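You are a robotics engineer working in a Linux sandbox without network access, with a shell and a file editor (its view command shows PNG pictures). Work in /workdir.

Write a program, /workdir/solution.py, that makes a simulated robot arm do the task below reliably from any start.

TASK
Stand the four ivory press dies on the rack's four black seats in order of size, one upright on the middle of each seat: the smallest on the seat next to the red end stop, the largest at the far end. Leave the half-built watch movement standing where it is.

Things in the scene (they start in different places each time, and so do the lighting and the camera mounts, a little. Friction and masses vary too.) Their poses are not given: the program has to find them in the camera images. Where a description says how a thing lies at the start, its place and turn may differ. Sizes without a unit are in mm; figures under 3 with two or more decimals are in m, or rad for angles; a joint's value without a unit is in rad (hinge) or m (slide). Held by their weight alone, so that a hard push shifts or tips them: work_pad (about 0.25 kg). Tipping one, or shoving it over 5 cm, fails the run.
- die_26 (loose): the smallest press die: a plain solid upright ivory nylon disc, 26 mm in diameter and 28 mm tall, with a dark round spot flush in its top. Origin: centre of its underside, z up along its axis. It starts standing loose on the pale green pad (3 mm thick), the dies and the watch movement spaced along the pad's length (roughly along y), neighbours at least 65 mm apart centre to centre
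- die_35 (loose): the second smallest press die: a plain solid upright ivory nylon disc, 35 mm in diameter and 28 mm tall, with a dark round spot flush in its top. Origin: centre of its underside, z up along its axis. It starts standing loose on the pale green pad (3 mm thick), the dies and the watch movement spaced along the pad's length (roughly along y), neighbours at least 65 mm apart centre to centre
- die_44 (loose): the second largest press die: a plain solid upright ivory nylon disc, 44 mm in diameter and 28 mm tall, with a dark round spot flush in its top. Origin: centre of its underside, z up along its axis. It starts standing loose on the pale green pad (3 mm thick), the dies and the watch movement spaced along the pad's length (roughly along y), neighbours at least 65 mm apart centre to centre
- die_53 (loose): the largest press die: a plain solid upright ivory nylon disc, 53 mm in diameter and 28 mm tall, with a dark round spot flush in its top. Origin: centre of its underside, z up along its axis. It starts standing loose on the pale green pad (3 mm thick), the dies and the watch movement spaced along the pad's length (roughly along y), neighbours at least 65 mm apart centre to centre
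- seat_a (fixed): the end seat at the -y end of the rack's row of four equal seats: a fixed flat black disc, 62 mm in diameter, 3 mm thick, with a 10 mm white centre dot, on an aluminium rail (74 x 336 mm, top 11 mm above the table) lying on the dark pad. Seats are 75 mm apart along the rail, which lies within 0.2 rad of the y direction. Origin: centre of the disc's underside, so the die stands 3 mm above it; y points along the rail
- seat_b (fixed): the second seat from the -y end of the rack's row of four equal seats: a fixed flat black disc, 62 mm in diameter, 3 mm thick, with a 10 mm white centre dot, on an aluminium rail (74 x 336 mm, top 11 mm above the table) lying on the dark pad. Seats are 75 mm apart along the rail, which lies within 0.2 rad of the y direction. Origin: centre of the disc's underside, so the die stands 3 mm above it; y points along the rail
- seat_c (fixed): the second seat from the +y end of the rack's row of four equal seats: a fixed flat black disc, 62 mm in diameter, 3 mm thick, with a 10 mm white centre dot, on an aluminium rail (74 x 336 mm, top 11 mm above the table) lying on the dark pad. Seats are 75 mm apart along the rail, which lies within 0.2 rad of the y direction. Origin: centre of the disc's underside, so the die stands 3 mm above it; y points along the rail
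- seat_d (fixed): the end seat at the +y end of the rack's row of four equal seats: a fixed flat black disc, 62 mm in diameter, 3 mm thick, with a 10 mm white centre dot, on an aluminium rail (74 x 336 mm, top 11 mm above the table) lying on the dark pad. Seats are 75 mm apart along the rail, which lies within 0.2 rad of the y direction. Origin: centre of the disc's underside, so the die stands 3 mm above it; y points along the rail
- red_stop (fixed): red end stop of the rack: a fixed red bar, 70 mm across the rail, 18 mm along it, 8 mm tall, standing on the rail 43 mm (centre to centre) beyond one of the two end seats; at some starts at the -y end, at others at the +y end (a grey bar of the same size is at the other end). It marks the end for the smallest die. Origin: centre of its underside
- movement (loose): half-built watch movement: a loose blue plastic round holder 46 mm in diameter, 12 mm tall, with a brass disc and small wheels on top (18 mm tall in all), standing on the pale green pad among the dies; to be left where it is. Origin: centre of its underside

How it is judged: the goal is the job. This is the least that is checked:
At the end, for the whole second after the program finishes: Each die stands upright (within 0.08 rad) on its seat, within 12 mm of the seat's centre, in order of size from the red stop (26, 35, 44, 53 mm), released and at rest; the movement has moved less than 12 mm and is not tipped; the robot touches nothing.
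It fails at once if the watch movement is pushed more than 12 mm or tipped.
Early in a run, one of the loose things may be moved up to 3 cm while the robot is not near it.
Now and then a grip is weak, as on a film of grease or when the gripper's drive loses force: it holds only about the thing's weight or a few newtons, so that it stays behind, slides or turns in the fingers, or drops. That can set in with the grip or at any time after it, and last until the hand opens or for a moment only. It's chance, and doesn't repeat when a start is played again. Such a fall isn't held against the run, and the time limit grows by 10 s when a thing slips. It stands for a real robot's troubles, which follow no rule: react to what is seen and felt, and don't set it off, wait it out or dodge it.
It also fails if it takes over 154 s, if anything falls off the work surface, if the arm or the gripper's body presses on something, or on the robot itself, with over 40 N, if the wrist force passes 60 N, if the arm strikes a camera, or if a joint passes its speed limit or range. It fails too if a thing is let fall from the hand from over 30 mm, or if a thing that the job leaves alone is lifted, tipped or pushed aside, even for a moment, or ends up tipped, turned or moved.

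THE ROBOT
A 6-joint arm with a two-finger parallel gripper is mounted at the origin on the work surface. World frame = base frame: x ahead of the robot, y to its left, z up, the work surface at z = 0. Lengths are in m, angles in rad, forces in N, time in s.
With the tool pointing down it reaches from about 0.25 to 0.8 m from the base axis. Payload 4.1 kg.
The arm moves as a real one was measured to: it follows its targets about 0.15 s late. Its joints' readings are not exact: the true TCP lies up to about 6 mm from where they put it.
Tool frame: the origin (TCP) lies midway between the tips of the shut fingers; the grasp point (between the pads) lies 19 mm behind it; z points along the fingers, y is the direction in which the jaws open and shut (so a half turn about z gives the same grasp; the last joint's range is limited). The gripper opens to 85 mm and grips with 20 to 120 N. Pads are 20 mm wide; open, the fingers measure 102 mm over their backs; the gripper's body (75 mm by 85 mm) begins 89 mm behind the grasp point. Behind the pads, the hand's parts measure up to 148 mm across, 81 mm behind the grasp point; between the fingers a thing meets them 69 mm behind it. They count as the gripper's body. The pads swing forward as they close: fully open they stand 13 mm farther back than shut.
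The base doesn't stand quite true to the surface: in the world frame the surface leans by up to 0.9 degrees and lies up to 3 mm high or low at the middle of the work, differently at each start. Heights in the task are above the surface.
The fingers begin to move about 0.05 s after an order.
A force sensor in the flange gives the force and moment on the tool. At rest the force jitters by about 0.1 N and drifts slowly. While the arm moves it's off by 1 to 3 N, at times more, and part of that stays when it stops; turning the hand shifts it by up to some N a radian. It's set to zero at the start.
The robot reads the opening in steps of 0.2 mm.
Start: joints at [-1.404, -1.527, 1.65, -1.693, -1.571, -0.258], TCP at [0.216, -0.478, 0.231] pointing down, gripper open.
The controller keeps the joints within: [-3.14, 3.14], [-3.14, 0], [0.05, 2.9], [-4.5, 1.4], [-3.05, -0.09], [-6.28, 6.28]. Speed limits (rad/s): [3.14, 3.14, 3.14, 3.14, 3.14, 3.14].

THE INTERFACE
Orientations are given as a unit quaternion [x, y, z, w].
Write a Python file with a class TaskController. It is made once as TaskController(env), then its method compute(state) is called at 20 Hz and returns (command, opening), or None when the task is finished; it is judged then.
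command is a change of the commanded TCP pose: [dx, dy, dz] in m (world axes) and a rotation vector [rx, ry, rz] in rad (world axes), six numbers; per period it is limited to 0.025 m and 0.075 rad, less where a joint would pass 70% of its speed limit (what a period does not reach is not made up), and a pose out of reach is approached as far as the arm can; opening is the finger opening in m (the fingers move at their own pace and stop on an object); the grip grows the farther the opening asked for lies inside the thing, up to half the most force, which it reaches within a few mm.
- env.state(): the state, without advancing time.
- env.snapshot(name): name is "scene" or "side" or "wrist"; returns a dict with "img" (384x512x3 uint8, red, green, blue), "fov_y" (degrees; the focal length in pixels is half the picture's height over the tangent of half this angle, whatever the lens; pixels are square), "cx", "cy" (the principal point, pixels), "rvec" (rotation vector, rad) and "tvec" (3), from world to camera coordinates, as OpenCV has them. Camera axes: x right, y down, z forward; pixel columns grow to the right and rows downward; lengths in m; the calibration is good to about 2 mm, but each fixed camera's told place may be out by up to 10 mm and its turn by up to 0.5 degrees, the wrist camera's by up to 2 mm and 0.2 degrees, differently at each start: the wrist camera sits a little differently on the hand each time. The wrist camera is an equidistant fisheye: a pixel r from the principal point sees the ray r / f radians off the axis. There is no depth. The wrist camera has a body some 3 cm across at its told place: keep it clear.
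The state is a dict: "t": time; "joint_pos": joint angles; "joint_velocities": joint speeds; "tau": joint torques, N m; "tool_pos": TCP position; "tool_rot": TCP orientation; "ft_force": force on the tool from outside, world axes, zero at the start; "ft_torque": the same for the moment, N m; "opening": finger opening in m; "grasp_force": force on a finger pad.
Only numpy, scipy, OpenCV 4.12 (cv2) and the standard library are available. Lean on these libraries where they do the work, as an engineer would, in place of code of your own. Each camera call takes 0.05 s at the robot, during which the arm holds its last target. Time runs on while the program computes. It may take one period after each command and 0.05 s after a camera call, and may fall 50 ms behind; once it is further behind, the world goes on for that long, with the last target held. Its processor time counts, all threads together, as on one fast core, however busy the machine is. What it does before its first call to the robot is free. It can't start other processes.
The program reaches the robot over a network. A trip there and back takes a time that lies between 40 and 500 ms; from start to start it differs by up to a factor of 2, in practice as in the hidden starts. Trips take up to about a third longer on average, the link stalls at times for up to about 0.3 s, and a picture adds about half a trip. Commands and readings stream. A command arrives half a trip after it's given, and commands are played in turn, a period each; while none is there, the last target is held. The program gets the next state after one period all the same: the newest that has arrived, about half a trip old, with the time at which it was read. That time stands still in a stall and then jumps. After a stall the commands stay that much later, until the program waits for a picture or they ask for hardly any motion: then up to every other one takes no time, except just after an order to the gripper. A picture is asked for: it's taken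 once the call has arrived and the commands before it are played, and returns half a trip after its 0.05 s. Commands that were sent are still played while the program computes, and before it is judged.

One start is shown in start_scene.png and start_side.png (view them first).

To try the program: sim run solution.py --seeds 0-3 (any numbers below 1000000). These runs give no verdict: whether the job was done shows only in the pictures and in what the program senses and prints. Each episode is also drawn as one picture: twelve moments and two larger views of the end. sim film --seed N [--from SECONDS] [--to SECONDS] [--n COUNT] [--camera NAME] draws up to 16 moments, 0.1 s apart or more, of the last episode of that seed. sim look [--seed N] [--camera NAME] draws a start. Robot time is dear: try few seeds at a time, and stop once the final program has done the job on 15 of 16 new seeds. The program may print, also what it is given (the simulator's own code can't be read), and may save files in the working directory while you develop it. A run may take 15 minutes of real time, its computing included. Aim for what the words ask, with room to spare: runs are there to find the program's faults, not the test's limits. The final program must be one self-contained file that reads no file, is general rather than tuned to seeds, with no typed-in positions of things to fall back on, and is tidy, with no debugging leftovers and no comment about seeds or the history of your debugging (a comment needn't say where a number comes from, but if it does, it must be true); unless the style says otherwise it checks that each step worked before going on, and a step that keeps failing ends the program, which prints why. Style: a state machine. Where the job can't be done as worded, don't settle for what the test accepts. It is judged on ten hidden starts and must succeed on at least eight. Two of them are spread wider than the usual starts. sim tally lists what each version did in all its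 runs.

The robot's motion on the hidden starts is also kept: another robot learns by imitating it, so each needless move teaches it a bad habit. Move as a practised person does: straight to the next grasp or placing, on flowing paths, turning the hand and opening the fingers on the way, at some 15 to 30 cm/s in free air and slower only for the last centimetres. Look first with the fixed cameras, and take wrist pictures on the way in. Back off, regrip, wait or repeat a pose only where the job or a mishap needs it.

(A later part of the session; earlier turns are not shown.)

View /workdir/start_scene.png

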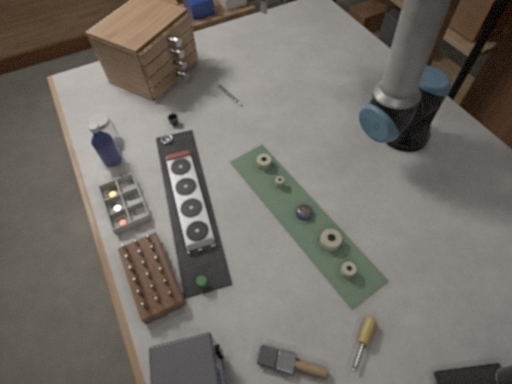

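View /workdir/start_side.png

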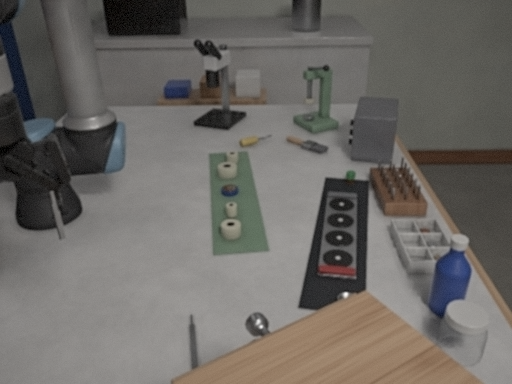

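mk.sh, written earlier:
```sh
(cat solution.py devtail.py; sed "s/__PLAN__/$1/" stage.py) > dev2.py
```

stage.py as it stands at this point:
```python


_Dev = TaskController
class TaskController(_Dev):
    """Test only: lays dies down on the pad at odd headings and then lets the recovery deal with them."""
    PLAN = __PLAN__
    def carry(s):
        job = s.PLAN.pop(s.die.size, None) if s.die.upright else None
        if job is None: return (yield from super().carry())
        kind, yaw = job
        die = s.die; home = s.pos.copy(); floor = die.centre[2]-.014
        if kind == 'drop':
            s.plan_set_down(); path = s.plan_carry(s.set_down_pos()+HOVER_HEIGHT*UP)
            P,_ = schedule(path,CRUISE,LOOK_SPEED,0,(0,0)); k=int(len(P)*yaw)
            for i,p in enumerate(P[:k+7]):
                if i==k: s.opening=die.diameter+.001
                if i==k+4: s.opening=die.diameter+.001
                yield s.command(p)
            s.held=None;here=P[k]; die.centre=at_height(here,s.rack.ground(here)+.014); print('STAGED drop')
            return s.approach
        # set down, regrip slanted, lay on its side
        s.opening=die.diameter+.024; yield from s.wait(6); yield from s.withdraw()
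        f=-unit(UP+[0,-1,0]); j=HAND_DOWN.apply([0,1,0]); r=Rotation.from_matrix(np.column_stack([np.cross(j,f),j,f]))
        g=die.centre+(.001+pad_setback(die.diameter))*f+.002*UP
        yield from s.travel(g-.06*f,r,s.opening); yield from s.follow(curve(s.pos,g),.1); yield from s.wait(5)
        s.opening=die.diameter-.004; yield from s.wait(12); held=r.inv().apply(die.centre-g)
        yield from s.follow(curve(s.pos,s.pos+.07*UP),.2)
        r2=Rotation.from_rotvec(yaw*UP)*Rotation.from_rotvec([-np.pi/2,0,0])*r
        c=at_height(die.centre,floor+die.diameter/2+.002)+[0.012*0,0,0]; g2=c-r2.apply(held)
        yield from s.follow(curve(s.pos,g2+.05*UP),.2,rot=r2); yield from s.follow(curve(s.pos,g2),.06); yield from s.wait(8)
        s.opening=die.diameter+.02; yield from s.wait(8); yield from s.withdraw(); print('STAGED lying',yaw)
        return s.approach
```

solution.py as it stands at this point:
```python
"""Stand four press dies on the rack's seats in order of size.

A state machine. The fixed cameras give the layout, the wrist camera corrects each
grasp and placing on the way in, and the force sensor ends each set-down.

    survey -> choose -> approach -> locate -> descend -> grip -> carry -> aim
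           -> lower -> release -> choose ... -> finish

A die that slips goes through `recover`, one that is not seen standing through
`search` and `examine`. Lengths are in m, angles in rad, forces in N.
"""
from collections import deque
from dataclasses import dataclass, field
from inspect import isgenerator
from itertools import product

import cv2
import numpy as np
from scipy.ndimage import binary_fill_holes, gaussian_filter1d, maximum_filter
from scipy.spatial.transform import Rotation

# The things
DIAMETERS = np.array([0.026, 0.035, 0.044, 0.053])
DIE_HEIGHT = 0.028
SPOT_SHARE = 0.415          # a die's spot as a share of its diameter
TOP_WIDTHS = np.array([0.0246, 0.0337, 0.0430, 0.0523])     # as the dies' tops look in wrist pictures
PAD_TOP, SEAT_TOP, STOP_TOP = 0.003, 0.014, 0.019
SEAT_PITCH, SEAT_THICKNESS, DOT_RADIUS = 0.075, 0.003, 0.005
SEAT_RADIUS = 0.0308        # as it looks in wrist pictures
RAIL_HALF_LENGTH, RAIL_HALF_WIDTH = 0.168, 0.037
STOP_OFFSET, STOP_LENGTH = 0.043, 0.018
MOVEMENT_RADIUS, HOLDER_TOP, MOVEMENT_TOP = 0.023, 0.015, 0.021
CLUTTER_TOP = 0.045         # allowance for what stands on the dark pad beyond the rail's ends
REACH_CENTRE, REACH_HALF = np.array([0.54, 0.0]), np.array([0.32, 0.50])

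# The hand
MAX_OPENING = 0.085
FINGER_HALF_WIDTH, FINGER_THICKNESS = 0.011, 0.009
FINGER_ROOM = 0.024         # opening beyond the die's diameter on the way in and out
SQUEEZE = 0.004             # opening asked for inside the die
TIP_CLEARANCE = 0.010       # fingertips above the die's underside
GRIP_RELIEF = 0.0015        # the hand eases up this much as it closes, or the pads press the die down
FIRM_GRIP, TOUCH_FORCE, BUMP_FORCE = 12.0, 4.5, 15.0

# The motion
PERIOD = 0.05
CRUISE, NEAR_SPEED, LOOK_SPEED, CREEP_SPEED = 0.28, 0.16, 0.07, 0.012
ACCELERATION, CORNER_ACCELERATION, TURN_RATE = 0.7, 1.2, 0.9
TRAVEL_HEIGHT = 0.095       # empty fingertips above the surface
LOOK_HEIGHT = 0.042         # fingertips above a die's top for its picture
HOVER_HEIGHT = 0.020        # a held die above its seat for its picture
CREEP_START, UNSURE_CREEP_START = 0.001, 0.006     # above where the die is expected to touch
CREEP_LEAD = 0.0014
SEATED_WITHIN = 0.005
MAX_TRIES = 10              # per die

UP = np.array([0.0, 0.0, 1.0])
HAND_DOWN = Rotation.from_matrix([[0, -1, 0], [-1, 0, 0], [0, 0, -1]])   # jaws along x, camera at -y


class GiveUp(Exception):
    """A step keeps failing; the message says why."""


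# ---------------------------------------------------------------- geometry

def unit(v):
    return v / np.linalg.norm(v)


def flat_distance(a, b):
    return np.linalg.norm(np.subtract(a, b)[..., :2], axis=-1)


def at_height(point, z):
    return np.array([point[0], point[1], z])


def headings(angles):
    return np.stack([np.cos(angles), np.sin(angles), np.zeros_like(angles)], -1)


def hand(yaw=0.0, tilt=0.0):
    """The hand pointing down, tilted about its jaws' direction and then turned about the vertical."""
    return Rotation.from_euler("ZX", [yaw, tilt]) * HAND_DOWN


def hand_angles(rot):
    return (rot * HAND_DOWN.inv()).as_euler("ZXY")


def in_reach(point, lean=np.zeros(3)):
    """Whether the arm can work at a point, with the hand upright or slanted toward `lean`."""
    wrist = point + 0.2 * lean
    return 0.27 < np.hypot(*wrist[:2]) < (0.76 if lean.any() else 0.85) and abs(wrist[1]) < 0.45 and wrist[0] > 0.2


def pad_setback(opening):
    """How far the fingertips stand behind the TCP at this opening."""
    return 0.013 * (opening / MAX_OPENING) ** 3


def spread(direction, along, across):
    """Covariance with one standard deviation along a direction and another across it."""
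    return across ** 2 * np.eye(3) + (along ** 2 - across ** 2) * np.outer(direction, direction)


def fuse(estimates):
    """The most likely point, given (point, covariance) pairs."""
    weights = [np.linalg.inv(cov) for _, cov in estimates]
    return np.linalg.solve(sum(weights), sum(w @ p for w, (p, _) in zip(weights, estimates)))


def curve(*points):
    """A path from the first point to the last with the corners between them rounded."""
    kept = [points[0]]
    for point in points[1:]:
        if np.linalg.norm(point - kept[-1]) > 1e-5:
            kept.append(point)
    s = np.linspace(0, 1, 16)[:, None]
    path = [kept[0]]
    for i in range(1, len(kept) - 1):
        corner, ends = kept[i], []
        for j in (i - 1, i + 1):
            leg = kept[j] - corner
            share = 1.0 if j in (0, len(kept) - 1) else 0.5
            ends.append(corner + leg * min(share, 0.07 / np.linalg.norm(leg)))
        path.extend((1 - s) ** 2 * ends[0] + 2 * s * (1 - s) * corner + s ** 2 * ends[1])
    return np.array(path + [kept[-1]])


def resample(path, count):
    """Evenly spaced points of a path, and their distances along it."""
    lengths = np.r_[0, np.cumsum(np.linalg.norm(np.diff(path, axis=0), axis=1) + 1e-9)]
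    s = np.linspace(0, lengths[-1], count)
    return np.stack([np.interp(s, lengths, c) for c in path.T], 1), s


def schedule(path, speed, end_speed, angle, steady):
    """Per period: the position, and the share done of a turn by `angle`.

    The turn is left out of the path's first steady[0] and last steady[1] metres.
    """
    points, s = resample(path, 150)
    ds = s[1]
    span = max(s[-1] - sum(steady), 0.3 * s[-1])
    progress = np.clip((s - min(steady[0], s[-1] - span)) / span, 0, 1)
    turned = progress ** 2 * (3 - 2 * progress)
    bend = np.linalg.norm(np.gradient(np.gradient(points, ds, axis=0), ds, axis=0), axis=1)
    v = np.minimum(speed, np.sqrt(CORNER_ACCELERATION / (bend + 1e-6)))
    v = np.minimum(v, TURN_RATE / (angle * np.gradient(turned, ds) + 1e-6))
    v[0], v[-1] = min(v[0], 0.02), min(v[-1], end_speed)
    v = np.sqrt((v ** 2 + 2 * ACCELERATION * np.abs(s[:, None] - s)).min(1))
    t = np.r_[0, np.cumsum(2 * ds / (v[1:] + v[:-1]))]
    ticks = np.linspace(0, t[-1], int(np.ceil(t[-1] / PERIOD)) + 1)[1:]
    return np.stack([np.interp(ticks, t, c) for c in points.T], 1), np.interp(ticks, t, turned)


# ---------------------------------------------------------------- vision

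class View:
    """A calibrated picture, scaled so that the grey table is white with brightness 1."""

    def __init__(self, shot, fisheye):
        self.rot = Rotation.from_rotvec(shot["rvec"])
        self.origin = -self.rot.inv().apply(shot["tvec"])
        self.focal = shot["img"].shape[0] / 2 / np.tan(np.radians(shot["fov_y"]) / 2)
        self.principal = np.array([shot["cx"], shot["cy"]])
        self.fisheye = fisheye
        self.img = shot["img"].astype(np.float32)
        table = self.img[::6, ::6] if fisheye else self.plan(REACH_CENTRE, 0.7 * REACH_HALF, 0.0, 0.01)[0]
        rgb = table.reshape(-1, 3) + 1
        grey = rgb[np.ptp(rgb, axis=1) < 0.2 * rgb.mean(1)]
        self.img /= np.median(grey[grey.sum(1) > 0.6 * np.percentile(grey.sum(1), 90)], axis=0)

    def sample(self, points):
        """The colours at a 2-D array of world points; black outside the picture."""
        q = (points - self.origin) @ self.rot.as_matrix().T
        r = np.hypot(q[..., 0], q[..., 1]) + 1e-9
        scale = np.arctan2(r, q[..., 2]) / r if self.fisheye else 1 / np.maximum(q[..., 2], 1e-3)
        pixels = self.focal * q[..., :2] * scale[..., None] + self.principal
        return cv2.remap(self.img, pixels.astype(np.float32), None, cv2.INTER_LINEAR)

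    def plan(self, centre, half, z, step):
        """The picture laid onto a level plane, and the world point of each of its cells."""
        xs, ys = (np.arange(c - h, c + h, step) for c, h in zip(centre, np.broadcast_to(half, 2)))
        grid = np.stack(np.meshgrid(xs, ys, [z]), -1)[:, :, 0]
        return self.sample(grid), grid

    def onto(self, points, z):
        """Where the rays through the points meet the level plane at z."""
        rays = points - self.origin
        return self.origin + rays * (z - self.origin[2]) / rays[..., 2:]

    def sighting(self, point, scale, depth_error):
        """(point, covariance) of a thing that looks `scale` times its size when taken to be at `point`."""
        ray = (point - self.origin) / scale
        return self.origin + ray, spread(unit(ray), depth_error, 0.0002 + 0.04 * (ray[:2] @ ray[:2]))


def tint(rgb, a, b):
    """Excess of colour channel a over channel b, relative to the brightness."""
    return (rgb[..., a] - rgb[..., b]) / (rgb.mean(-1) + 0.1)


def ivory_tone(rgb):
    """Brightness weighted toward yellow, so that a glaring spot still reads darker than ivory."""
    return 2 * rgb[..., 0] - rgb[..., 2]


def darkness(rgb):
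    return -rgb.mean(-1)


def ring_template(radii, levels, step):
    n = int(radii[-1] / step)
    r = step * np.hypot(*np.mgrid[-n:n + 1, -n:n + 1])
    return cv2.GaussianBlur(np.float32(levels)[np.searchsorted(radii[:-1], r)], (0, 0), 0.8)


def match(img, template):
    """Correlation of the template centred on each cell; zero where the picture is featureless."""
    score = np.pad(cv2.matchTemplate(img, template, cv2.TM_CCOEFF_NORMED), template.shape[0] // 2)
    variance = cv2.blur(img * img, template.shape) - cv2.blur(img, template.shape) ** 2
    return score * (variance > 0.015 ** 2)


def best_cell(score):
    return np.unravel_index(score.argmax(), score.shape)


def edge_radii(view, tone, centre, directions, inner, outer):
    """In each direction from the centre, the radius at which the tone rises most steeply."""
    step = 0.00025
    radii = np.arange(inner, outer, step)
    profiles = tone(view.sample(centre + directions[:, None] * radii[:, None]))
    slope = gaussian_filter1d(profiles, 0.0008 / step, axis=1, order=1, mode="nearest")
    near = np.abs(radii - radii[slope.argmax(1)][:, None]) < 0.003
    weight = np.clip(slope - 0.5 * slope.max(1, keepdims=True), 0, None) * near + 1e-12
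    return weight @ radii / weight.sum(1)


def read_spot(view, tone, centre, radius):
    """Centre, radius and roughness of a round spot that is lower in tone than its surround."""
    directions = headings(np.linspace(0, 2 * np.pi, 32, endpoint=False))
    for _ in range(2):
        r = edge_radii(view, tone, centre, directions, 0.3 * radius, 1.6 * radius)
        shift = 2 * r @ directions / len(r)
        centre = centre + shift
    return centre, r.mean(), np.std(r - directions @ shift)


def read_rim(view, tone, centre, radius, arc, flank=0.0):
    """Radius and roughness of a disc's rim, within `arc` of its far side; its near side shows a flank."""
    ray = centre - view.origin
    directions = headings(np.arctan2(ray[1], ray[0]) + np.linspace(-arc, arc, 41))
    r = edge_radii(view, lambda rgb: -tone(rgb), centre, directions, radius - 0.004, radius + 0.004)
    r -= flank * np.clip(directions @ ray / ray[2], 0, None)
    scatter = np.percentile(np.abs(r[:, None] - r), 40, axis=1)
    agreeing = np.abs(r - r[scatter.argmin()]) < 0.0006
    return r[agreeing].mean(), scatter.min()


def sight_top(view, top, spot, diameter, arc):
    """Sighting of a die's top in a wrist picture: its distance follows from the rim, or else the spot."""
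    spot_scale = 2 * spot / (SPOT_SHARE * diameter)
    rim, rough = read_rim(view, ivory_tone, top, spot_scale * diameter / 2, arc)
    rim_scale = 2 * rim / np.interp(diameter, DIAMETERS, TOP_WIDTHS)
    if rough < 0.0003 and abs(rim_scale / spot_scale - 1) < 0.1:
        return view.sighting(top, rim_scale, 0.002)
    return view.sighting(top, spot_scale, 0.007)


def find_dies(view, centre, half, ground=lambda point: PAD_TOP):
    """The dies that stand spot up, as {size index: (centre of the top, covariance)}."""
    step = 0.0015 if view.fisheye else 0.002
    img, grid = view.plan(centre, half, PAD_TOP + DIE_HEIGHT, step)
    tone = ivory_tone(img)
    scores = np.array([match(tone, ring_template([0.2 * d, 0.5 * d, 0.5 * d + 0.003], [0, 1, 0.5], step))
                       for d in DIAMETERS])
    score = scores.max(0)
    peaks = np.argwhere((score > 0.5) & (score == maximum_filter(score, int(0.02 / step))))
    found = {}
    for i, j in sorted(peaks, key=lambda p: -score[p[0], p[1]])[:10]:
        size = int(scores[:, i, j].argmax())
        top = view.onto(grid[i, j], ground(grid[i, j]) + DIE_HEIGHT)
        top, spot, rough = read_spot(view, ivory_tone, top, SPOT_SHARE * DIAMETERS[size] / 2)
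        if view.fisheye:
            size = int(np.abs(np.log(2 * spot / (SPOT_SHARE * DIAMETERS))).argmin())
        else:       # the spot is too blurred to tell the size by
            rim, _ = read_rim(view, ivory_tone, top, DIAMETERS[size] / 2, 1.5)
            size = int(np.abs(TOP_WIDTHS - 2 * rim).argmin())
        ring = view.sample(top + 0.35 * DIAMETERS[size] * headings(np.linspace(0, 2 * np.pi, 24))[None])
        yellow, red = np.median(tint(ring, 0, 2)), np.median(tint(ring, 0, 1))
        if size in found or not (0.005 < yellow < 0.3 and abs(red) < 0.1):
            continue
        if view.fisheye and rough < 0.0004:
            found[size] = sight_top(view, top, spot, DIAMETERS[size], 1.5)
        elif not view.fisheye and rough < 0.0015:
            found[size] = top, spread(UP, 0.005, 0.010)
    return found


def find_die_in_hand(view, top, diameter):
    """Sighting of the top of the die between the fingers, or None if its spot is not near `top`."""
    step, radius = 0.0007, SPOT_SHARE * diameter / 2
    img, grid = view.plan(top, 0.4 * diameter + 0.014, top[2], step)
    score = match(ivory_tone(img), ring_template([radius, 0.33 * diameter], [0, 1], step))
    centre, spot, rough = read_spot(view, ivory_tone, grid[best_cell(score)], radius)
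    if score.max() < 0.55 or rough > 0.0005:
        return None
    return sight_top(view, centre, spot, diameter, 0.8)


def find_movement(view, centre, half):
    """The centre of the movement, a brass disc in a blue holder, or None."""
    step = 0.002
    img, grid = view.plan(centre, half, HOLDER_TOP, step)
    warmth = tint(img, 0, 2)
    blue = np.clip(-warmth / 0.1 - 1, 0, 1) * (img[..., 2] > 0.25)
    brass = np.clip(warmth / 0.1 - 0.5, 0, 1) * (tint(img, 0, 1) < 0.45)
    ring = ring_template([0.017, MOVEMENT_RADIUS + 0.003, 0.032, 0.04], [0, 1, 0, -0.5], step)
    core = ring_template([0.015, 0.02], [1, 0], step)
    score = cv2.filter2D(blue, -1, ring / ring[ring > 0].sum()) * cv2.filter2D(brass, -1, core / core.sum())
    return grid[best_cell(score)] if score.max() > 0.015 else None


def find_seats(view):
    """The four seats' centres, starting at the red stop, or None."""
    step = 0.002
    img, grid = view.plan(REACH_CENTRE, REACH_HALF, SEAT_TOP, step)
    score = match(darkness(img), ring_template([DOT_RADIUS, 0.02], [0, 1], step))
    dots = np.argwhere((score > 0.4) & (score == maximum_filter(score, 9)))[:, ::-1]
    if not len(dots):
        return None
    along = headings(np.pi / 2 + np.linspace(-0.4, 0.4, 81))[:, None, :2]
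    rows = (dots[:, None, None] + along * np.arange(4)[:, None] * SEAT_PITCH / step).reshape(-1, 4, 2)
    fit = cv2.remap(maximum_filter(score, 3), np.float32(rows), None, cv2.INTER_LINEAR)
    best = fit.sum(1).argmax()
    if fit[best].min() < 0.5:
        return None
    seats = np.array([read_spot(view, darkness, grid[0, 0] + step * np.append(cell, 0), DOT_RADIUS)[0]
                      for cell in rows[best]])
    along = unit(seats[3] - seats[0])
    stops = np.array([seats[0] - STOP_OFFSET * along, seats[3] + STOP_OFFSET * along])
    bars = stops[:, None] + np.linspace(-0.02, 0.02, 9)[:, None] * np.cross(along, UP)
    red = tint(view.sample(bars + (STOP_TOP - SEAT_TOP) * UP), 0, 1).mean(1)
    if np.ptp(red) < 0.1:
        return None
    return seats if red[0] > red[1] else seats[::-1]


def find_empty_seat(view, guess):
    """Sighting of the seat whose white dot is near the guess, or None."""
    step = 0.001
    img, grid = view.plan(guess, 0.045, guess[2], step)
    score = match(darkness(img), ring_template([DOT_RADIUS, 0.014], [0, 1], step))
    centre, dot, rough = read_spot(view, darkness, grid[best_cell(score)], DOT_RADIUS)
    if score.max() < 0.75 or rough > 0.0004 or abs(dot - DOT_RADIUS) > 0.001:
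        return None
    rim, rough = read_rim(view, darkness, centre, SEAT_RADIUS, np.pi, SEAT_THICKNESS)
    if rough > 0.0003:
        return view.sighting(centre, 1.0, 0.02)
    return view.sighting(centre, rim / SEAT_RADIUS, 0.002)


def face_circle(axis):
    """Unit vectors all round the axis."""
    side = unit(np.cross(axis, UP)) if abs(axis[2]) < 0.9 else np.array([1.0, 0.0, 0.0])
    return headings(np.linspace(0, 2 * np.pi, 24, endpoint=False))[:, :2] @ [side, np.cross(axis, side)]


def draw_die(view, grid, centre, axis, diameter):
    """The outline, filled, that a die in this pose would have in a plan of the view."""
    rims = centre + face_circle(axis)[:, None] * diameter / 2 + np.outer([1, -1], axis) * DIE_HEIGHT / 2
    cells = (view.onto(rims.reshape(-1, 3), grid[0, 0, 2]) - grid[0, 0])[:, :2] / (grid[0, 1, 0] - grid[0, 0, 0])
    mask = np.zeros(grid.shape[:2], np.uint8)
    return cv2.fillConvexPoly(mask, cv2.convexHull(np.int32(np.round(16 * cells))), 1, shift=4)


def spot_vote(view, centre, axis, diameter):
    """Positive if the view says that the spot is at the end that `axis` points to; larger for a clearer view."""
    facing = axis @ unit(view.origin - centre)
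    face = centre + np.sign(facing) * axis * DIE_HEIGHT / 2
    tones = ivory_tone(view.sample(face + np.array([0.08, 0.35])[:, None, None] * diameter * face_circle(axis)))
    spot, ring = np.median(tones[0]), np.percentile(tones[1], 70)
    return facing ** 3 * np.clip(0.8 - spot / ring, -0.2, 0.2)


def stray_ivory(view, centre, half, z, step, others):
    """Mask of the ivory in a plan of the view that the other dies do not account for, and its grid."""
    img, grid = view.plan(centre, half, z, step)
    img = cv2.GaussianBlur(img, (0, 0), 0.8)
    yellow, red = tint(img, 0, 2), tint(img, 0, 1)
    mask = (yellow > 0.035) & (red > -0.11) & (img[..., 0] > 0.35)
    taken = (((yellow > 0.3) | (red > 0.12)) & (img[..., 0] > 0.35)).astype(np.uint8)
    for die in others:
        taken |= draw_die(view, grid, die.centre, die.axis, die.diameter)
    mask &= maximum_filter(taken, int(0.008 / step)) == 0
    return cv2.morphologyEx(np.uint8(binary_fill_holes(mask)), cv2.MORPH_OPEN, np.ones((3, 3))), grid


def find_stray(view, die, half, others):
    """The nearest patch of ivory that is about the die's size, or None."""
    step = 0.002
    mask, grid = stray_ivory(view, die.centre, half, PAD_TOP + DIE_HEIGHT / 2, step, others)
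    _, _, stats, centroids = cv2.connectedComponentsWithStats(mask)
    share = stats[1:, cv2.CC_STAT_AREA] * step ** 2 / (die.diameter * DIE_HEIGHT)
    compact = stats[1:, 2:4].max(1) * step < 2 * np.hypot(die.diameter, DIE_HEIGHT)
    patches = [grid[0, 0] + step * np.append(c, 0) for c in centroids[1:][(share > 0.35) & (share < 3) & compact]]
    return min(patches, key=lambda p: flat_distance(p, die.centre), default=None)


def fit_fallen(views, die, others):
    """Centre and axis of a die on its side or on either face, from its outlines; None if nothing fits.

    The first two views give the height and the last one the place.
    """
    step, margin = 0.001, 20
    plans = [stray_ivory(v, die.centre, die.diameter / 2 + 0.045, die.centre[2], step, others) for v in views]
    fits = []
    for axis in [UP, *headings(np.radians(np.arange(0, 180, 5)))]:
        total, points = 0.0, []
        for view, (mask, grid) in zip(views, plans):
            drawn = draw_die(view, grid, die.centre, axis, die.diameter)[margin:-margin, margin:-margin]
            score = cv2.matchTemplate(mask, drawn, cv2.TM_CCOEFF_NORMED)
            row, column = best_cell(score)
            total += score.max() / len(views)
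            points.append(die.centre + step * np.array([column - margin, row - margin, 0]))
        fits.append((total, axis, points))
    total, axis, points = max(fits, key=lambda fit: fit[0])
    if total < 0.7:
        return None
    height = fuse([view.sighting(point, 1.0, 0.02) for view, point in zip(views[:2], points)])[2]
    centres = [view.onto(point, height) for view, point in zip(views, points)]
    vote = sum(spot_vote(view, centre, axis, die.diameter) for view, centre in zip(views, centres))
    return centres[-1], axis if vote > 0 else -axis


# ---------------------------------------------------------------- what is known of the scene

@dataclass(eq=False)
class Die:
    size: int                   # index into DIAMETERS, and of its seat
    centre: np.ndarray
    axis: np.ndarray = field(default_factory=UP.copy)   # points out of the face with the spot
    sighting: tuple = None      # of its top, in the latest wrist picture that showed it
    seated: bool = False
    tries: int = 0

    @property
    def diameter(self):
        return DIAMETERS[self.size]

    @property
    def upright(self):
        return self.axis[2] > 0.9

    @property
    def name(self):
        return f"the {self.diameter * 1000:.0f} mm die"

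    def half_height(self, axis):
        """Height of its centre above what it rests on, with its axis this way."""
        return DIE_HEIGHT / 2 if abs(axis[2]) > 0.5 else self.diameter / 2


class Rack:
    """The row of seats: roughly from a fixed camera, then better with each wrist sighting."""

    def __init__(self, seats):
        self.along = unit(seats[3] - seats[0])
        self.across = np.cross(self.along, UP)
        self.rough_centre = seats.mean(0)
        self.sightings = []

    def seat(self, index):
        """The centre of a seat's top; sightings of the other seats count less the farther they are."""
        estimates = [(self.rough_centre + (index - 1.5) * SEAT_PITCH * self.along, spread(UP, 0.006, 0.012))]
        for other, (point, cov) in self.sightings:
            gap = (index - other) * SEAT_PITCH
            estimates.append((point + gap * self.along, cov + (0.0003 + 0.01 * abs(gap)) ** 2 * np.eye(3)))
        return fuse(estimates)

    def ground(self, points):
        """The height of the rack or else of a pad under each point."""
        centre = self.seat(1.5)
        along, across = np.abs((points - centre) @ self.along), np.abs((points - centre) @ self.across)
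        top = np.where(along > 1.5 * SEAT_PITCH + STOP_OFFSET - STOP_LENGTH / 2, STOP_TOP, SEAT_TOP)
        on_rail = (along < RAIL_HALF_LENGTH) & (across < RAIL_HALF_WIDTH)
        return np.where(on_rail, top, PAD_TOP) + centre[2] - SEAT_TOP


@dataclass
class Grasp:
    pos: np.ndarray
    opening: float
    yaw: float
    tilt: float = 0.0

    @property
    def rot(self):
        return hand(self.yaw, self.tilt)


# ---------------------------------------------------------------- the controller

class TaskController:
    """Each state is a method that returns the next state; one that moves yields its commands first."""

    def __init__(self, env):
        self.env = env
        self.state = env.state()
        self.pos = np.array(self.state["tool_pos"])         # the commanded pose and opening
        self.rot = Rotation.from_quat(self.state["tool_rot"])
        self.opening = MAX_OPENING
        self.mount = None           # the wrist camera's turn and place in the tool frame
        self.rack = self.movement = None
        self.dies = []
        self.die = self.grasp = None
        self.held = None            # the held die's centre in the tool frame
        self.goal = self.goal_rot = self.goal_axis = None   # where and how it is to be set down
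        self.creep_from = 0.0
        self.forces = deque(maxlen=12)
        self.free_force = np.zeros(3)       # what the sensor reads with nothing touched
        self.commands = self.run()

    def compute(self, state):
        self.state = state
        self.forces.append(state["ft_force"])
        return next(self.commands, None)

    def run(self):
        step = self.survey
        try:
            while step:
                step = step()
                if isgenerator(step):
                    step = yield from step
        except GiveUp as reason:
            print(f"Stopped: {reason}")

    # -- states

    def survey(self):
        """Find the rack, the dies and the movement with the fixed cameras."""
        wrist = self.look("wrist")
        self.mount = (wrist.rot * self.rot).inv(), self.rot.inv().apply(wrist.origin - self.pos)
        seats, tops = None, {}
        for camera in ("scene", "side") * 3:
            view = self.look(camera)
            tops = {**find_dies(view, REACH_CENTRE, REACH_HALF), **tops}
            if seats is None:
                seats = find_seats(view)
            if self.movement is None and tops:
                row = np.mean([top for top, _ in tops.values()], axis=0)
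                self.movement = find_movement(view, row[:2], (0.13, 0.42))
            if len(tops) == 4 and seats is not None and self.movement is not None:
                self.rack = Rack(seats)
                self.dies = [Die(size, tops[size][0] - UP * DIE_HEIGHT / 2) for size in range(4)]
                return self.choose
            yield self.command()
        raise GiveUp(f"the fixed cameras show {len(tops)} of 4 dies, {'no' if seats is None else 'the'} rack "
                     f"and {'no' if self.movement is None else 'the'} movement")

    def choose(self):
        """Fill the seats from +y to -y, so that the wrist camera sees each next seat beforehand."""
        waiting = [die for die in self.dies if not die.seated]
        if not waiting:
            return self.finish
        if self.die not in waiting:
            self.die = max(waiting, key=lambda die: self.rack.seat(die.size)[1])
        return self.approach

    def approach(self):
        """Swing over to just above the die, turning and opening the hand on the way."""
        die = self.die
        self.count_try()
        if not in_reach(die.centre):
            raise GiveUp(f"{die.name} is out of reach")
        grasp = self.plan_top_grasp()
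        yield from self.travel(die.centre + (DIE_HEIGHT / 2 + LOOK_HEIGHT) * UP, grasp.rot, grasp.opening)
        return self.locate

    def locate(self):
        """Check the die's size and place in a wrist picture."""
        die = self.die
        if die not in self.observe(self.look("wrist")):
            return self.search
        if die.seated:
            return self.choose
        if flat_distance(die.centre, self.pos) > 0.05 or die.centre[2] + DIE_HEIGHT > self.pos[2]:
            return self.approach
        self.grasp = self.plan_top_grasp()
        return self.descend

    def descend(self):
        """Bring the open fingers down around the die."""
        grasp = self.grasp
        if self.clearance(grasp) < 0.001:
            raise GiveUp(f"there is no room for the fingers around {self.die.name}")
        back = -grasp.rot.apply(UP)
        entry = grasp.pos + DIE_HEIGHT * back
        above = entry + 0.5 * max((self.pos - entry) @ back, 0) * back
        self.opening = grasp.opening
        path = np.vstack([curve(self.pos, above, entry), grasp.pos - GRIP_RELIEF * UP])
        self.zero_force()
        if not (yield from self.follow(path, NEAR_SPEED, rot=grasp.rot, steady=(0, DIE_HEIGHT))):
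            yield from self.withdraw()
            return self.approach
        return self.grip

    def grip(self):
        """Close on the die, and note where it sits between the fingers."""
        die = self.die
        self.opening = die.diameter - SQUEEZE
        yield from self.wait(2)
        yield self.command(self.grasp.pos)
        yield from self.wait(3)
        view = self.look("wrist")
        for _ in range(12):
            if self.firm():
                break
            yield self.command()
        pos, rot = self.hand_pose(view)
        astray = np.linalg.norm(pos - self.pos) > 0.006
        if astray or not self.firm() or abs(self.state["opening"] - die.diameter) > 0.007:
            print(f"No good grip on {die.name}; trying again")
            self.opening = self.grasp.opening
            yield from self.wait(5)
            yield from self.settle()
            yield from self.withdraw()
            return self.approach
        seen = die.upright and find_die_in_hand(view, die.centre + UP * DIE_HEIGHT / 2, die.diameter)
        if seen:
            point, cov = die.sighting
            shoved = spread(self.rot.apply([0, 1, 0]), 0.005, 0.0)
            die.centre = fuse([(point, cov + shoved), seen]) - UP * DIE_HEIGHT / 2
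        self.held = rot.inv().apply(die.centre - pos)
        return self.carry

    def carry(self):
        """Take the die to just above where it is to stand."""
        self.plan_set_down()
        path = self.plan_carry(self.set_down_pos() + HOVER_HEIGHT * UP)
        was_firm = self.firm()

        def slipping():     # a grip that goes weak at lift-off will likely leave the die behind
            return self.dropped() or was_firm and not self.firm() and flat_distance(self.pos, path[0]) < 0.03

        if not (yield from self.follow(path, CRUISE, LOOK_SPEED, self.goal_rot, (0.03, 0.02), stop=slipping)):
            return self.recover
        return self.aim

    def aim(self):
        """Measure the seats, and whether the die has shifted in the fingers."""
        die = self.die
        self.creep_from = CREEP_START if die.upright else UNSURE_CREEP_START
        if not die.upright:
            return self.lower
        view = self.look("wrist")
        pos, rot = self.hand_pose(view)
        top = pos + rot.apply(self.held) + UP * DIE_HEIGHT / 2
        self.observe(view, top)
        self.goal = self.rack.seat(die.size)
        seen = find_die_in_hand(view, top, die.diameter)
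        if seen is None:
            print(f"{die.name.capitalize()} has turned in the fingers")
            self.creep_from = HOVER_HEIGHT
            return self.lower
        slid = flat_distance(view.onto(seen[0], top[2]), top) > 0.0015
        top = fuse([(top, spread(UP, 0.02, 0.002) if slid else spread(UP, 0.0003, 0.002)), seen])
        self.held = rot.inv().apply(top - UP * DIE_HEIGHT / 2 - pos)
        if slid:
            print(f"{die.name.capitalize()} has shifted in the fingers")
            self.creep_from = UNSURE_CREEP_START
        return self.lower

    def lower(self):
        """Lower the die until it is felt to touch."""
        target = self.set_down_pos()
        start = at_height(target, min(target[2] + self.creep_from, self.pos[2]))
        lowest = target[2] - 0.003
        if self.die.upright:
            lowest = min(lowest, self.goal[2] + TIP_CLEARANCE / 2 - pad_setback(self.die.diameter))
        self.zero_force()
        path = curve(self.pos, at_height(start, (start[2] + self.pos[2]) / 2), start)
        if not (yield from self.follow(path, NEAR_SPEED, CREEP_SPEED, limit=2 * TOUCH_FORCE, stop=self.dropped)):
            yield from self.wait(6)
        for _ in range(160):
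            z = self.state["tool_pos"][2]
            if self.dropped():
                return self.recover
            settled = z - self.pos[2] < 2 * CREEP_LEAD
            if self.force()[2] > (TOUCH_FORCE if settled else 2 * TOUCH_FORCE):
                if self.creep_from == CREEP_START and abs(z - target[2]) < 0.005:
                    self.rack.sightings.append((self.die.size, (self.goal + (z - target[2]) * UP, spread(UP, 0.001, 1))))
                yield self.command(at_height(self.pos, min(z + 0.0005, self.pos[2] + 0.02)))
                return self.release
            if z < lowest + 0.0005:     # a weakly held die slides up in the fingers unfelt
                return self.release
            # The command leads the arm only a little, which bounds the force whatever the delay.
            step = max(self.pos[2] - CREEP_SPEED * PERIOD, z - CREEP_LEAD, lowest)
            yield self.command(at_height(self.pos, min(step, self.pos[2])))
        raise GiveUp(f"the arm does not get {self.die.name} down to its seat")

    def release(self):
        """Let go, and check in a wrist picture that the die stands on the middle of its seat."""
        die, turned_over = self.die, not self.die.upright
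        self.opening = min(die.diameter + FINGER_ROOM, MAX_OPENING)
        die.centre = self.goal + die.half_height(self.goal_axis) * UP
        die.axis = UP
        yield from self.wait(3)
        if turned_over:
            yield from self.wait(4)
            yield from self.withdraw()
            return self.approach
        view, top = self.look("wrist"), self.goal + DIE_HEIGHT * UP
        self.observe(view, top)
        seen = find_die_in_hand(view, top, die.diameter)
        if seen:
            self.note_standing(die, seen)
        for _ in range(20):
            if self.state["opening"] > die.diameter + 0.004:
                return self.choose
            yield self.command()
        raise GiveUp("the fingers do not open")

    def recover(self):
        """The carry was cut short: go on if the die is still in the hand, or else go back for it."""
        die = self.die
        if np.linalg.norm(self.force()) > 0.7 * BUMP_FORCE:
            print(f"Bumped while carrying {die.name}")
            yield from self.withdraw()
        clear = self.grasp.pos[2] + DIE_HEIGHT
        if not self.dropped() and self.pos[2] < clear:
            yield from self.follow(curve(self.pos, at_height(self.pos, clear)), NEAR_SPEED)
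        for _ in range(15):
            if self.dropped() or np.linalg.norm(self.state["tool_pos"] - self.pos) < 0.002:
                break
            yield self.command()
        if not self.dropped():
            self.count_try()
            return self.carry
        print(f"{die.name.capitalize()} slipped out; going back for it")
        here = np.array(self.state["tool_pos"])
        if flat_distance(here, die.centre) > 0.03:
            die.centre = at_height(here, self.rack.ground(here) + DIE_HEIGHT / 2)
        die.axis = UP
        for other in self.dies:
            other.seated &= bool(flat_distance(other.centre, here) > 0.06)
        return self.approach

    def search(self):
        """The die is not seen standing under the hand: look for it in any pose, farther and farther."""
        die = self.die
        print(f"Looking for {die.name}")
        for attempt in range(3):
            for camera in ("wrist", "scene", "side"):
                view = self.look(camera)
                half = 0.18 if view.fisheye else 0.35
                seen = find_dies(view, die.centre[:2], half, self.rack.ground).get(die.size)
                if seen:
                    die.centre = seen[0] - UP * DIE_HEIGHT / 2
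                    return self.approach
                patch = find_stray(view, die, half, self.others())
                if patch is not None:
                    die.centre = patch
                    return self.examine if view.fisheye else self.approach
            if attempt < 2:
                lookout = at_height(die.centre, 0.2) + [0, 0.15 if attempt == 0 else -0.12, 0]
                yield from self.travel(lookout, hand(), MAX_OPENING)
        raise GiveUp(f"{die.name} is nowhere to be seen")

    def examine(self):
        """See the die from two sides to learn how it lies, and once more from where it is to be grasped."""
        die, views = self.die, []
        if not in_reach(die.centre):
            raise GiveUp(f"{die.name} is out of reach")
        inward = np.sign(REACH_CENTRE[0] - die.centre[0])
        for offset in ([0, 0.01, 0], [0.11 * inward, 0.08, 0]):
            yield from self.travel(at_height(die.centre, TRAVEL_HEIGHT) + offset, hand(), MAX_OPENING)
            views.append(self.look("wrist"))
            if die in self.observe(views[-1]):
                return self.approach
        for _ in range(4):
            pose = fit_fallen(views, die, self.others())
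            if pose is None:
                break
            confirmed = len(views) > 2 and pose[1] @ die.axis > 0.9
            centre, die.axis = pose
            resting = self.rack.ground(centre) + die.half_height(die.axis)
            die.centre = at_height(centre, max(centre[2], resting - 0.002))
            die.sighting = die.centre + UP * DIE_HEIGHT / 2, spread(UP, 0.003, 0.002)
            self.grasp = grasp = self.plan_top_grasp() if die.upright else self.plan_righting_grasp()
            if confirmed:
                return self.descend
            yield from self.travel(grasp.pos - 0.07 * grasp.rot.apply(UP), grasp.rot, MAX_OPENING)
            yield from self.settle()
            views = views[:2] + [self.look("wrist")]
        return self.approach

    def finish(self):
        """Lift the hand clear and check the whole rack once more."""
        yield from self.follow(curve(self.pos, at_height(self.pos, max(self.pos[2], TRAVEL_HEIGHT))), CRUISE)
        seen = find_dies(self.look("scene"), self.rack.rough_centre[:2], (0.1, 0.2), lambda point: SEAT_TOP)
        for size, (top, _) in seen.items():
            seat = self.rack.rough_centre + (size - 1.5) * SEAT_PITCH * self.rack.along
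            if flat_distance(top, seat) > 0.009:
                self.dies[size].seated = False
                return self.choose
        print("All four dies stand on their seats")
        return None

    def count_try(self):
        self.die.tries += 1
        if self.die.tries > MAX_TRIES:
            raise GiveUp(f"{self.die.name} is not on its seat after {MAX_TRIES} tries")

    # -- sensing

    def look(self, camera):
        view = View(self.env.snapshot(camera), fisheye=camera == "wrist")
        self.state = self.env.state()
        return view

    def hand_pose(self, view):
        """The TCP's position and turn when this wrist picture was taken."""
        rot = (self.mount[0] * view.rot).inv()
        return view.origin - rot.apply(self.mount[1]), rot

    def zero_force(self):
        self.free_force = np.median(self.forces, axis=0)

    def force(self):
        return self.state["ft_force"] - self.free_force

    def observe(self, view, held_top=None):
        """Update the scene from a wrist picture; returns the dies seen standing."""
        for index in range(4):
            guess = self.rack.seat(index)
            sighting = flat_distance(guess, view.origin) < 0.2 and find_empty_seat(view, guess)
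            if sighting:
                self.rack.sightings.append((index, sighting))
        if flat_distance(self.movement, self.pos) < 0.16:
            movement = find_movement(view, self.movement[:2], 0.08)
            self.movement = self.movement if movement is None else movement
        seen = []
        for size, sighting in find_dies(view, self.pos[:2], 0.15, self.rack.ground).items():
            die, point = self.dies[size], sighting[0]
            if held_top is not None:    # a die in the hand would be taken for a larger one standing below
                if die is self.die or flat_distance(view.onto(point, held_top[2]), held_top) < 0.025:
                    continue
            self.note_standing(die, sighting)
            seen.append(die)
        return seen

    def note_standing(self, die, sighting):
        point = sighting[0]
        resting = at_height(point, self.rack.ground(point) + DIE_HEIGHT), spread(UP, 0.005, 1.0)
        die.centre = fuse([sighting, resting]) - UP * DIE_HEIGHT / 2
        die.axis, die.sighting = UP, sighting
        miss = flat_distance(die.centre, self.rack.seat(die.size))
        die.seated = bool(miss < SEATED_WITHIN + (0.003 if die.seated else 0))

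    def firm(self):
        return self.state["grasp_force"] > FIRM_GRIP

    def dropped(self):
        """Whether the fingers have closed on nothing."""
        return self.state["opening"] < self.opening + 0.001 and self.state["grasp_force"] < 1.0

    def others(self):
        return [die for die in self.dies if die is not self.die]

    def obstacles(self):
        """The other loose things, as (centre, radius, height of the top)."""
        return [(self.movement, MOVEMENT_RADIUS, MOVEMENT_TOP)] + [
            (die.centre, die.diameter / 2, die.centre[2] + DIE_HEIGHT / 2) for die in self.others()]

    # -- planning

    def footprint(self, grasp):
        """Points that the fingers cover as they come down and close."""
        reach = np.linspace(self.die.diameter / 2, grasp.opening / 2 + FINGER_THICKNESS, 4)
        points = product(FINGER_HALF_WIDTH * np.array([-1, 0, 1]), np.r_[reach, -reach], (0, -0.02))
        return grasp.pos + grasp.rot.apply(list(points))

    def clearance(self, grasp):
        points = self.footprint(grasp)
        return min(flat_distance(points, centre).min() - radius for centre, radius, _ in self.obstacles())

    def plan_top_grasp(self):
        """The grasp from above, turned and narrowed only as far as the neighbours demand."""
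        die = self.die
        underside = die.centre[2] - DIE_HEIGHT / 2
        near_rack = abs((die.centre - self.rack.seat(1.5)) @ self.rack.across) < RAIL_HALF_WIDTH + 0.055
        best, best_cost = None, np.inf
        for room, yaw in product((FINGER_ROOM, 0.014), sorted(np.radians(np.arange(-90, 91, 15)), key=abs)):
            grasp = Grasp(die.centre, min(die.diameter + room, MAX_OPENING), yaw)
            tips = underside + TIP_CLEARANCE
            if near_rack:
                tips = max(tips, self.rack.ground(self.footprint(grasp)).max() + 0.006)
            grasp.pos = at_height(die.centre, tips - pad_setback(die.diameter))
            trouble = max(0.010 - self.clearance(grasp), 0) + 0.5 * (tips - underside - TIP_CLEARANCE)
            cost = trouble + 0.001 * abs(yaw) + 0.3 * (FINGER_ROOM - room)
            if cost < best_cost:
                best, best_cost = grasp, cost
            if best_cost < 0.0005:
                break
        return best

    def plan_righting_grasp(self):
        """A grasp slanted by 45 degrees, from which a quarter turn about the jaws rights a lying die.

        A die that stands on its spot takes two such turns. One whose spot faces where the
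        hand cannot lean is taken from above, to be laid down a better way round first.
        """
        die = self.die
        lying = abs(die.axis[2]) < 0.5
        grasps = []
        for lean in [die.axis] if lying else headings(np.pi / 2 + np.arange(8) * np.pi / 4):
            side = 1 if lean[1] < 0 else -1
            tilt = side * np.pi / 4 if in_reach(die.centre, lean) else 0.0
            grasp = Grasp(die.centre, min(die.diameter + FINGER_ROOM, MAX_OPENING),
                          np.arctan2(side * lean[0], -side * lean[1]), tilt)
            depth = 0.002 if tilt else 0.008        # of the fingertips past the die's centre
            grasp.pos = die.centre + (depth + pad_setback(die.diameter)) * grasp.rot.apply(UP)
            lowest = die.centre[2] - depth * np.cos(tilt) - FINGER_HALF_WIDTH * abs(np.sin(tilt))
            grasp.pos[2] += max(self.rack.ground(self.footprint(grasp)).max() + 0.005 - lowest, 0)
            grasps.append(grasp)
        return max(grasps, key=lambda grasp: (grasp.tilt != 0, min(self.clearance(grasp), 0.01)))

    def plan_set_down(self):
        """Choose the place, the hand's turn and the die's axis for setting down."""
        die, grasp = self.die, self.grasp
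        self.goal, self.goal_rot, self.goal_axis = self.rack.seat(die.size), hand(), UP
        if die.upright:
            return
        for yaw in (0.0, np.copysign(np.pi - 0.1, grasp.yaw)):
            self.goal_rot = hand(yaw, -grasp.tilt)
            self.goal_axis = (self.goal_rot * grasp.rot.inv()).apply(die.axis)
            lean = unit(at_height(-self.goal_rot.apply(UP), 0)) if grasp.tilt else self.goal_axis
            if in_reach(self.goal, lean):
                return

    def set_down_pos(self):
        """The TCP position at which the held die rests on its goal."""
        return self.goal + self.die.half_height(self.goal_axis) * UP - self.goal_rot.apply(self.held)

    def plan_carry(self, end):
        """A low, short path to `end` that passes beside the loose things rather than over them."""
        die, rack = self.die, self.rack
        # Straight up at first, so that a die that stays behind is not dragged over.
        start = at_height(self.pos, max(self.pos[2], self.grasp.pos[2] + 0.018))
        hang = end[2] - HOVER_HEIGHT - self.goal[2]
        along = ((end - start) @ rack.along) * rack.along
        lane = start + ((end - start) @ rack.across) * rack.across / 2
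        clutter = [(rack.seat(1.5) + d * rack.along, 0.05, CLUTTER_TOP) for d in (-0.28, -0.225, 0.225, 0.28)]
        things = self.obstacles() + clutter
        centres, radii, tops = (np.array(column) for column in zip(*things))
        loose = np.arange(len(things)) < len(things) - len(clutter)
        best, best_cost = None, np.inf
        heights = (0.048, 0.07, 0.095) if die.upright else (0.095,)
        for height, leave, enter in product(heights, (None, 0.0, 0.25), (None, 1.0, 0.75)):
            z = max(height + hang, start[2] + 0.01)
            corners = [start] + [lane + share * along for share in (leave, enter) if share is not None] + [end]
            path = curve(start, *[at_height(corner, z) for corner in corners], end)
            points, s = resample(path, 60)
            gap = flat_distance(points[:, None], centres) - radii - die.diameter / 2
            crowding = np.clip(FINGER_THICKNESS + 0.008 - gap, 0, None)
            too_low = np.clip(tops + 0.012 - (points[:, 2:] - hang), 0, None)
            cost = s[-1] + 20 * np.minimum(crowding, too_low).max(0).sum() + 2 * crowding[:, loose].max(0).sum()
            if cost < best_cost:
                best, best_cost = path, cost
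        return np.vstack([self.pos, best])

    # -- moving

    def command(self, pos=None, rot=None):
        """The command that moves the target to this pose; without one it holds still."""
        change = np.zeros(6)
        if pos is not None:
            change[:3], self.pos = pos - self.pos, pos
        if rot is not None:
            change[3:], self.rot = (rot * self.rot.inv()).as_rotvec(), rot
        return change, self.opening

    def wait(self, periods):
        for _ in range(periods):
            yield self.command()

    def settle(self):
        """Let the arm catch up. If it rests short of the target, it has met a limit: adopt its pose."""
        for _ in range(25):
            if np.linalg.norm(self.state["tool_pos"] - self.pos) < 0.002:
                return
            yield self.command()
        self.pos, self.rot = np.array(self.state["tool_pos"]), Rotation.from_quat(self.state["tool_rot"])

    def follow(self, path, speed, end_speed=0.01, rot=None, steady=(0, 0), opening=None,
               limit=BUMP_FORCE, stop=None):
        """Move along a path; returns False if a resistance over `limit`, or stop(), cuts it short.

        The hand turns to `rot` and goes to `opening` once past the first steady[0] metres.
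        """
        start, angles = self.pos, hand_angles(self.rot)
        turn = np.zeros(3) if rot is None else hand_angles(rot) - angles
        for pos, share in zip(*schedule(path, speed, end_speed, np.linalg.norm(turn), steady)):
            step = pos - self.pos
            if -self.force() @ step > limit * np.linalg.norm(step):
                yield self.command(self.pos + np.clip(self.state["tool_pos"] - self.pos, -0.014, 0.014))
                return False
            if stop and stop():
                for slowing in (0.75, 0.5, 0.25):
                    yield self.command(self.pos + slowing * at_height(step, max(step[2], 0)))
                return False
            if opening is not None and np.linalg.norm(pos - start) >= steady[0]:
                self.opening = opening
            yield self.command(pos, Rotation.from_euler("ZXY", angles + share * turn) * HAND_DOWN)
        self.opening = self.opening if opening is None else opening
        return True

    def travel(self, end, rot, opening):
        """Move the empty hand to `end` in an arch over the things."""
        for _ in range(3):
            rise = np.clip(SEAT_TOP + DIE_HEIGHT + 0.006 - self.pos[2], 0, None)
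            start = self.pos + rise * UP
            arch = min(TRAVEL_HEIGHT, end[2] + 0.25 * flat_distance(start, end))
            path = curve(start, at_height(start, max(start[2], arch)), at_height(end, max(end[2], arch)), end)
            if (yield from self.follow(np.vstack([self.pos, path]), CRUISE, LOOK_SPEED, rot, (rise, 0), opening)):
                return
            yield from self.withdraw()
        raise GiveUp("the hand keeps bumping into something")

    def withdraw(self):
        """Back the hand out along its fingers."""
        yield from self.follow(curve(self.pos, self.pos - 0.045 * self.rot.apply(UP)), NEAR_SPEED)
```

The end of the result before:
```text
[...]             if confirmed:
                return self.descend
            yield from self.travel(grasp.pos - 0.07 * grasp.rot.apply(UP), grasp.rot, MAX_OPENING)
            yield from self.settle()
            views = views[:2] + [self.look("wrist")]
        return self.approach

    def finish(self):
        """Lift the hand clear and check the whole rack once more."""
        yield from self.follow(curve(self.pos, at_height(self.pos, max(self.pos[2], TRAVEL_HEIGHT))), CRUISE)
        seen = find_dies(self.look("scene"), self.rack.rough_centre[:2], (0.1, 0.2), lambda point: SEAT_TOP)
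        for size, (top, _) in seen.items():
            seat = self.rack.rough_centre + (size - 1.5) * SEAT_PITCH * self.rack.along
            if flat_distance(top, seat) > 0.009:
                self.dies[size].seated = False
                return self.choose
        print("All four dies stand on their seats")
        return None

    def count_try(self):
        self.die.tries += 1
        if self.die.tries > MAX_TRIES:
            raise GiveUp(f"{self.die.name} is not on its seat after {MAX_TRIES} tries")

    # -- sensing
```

```bash
cd /workdir; cat > e4.py <<'E'
exec(open('ed.py').read())
rep('''        if seen is None:
            print(f"{die.name.capitalize()} has turned''','''        if self.dropped():
            return self.recover
        if seen is None:
            print(f"{die.name.capitalize()} has turned''')
rep('''                    self.rack.sightings.append((self.die.size, (self.goal + (z - target[2]) * UP, spread(UP, 0.001, 1))))
''','''                    felt = self.goal + (z - target[2]) * UP, spread(UP, 0.001, 1.0)
                    self.rack.sightings.append((self.die.size, felt))
''')
save()
t=open('stage.py').read().replace("die.diameter+.001","die.diameter-.0008");open('stage.py','w').write(t)
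E
python3 e4.py; sh mk.sh "{0:('drop',0.62),1:('drop',.5),2:('drop',.7),3:('drop',.6)}"; sim run dev2.py --seeds 10-12
```

```text
seed 10: ran (41.93 s, 0.08 s of it while the program computed)
  peaks (forces smoothed over 0.04 s; joint_speed as a share of its limit): {'wrist_N': 11.6, 'joint_speed': 0.29}
  printed:
    STAGED drop
    die 0 contact-expected +1.0 hang 11.0 seat 15.7 grip 28 miss [ 0.3 -0.9] True
    STAGED drop
    die 1 contact-expected +0.9 hang 9.4 seat 15.9 grip 30 miss [0.1 0.5] True
    STAGED drop
    die 2 contact-expected -0.1 hang 8.3 seat 15.6 grip 39 miss [ 1.3 -0.7] True
    STAGED drop
    die 3 contact-expected +0.2 hang 7.7 seat 15.3 grip 32 miss [ 0.1 -0.1] True
    All four dies stand on their seats
    data/r_1799214891879843955.pkl
    surv@0.0 choo@0.5 appr@0.5 loca@2.5 desc@2.9 grip@3.5 carr@4.1 appr@5.5 loca@6.4 desc@6.8 grip@7.4 carr@8.0 aim@9.0 lowe@9.3 rele@10.3 choo@10.7 appr@10.7 loca@12.1 desc@12.4 grip@13.0 carr@13.7 appr@14.6 loca@15.5 desc@15.8 grip@16.4 carr@17.0 aim@18.0 lowe@18.3 rele@19.4 choo@19.8 appr@19.8 loca@21.5 desc@21.8 grip@22.4 carr@22.9 appr@24.5 loca@25.4 desc@25.7 grip@26.3 carr@27.0 aim@27.9 lowe@28.2 rele@29.5 choo@29.9 appr@29.9 loca@31.5 desc@31.8 grip@32.4 carr@33.0 appr@34.3 loca@35.2 desc@35.5 grip@36.1 carr@36.7 aim@37.7 lowe@38.0 rele@39.2 choo@39.7 fini@39.7
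seed 11: ran (3.4 s, 0.35 s of it while the program computed)
  peaks (forces smoothed over 0.04 s; joint_speed as a share of its limit): {'wrist_N': 0.02, 'joint_speed': 0.0}
  printed:
    Stopped the fixed cameras show 4 of 4 dies, no rack and the movement
    data/r_1799214856733424396.pkl
    surv@0.0
seed 12: ran (73.19 s, 0.51 s of it while the program computed)
  peaks (forces smoothed over 0.04 s; joint_speed as a share of its limit): {'wrist_N': 20.42, 'joint_speed': 0.39}
  printed:
    STAGED drop
    The 53 mm die slipped out; going back for it
    die 3 contact-expected -1.6 hang 6.9 seat 16.1 grip 33 miss [-0.1 -0.2] True
    STAGED drop
    die 2 contact-expected -1.1 hang 8.4 seat 16.9 grip 31 miss [0.1 0.3] True
    STAGED drop
    die 1 contact-expected +1.7 hang 9.1 seat 17.5 grip 28 miss [-0.   1.8] True
    STAGED drop
    Looking for the 26 mm die
    die 0 contact-expected +2.0 hang 4.5 seat 18.2 grip 26 miss [0. 0.] False
    Looking for the 26 mm die
    die 0 contact-expected +5.0 hang 12.4 seat 18.2 grip 22 miss [0. 0.] False
    All four dies stand on their seats
    data/r_1799214911302409977.pkl
    surv@0.0 choo@0.5 appr@0.5 loca@3.1 desc@3.6 grip@4.2 carr@4.8 appr@6.0 loca@7.0 desc@7.3 grip@8.3 carr@8.9 reco@9.1 appr@9.6 loca@10.1 desc@10.4 grip@11.0 carr@11.6 aim@12.8 lowe@13.1 rele@14.8 choo@15.2 appr@15.2 loca@16.6 desc@16.9 grip@17.5 carr@18.1 appr@19.3 loca@21.0 desc@21.3 grip@23.1 carr@23.7 aim@24.6 lowe@24.9 rele@26.5 choo@27.0 appr@27.0 loca@28.7 desc@29.1 grip@29.6 carr@30.3 appr@31.6 loca@32.4 desc@32.8 grip@34.4 carr@35.0 aim@36.9 lowe@37.2 rele@38.0 choo@38.5 appr@38.5 loca@39.8 desc@40.1 grip@40.7 carr@41.4 appr@42.5 loca@43.4 sear@43.7 exam@44.0 desc@48.7 grip@49.4 carr@50.0 aim@52.1 lowe@52.1 rele@54.1 appr@55.0 loca@55.2 sear@55.6 exam@55.8 desc@62.1 grip@62.9 carr@63.5 aim@65.8 lowe@65.8 rele@67.1 appr@67.9 loca@68.8 choo@69.4 fini@69.4 choo@69.9 appr@69.9 loca@70.6 choo@71.3 fini@71.3
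seed 10 drawn, picture: /workdir/pics/film_26_10.png
seed 11 drawn, picture: /workdir/pics/film_26_11.png
seed 12 drawn, picture: /workdir/pics/film_26_12.png
3 run
```

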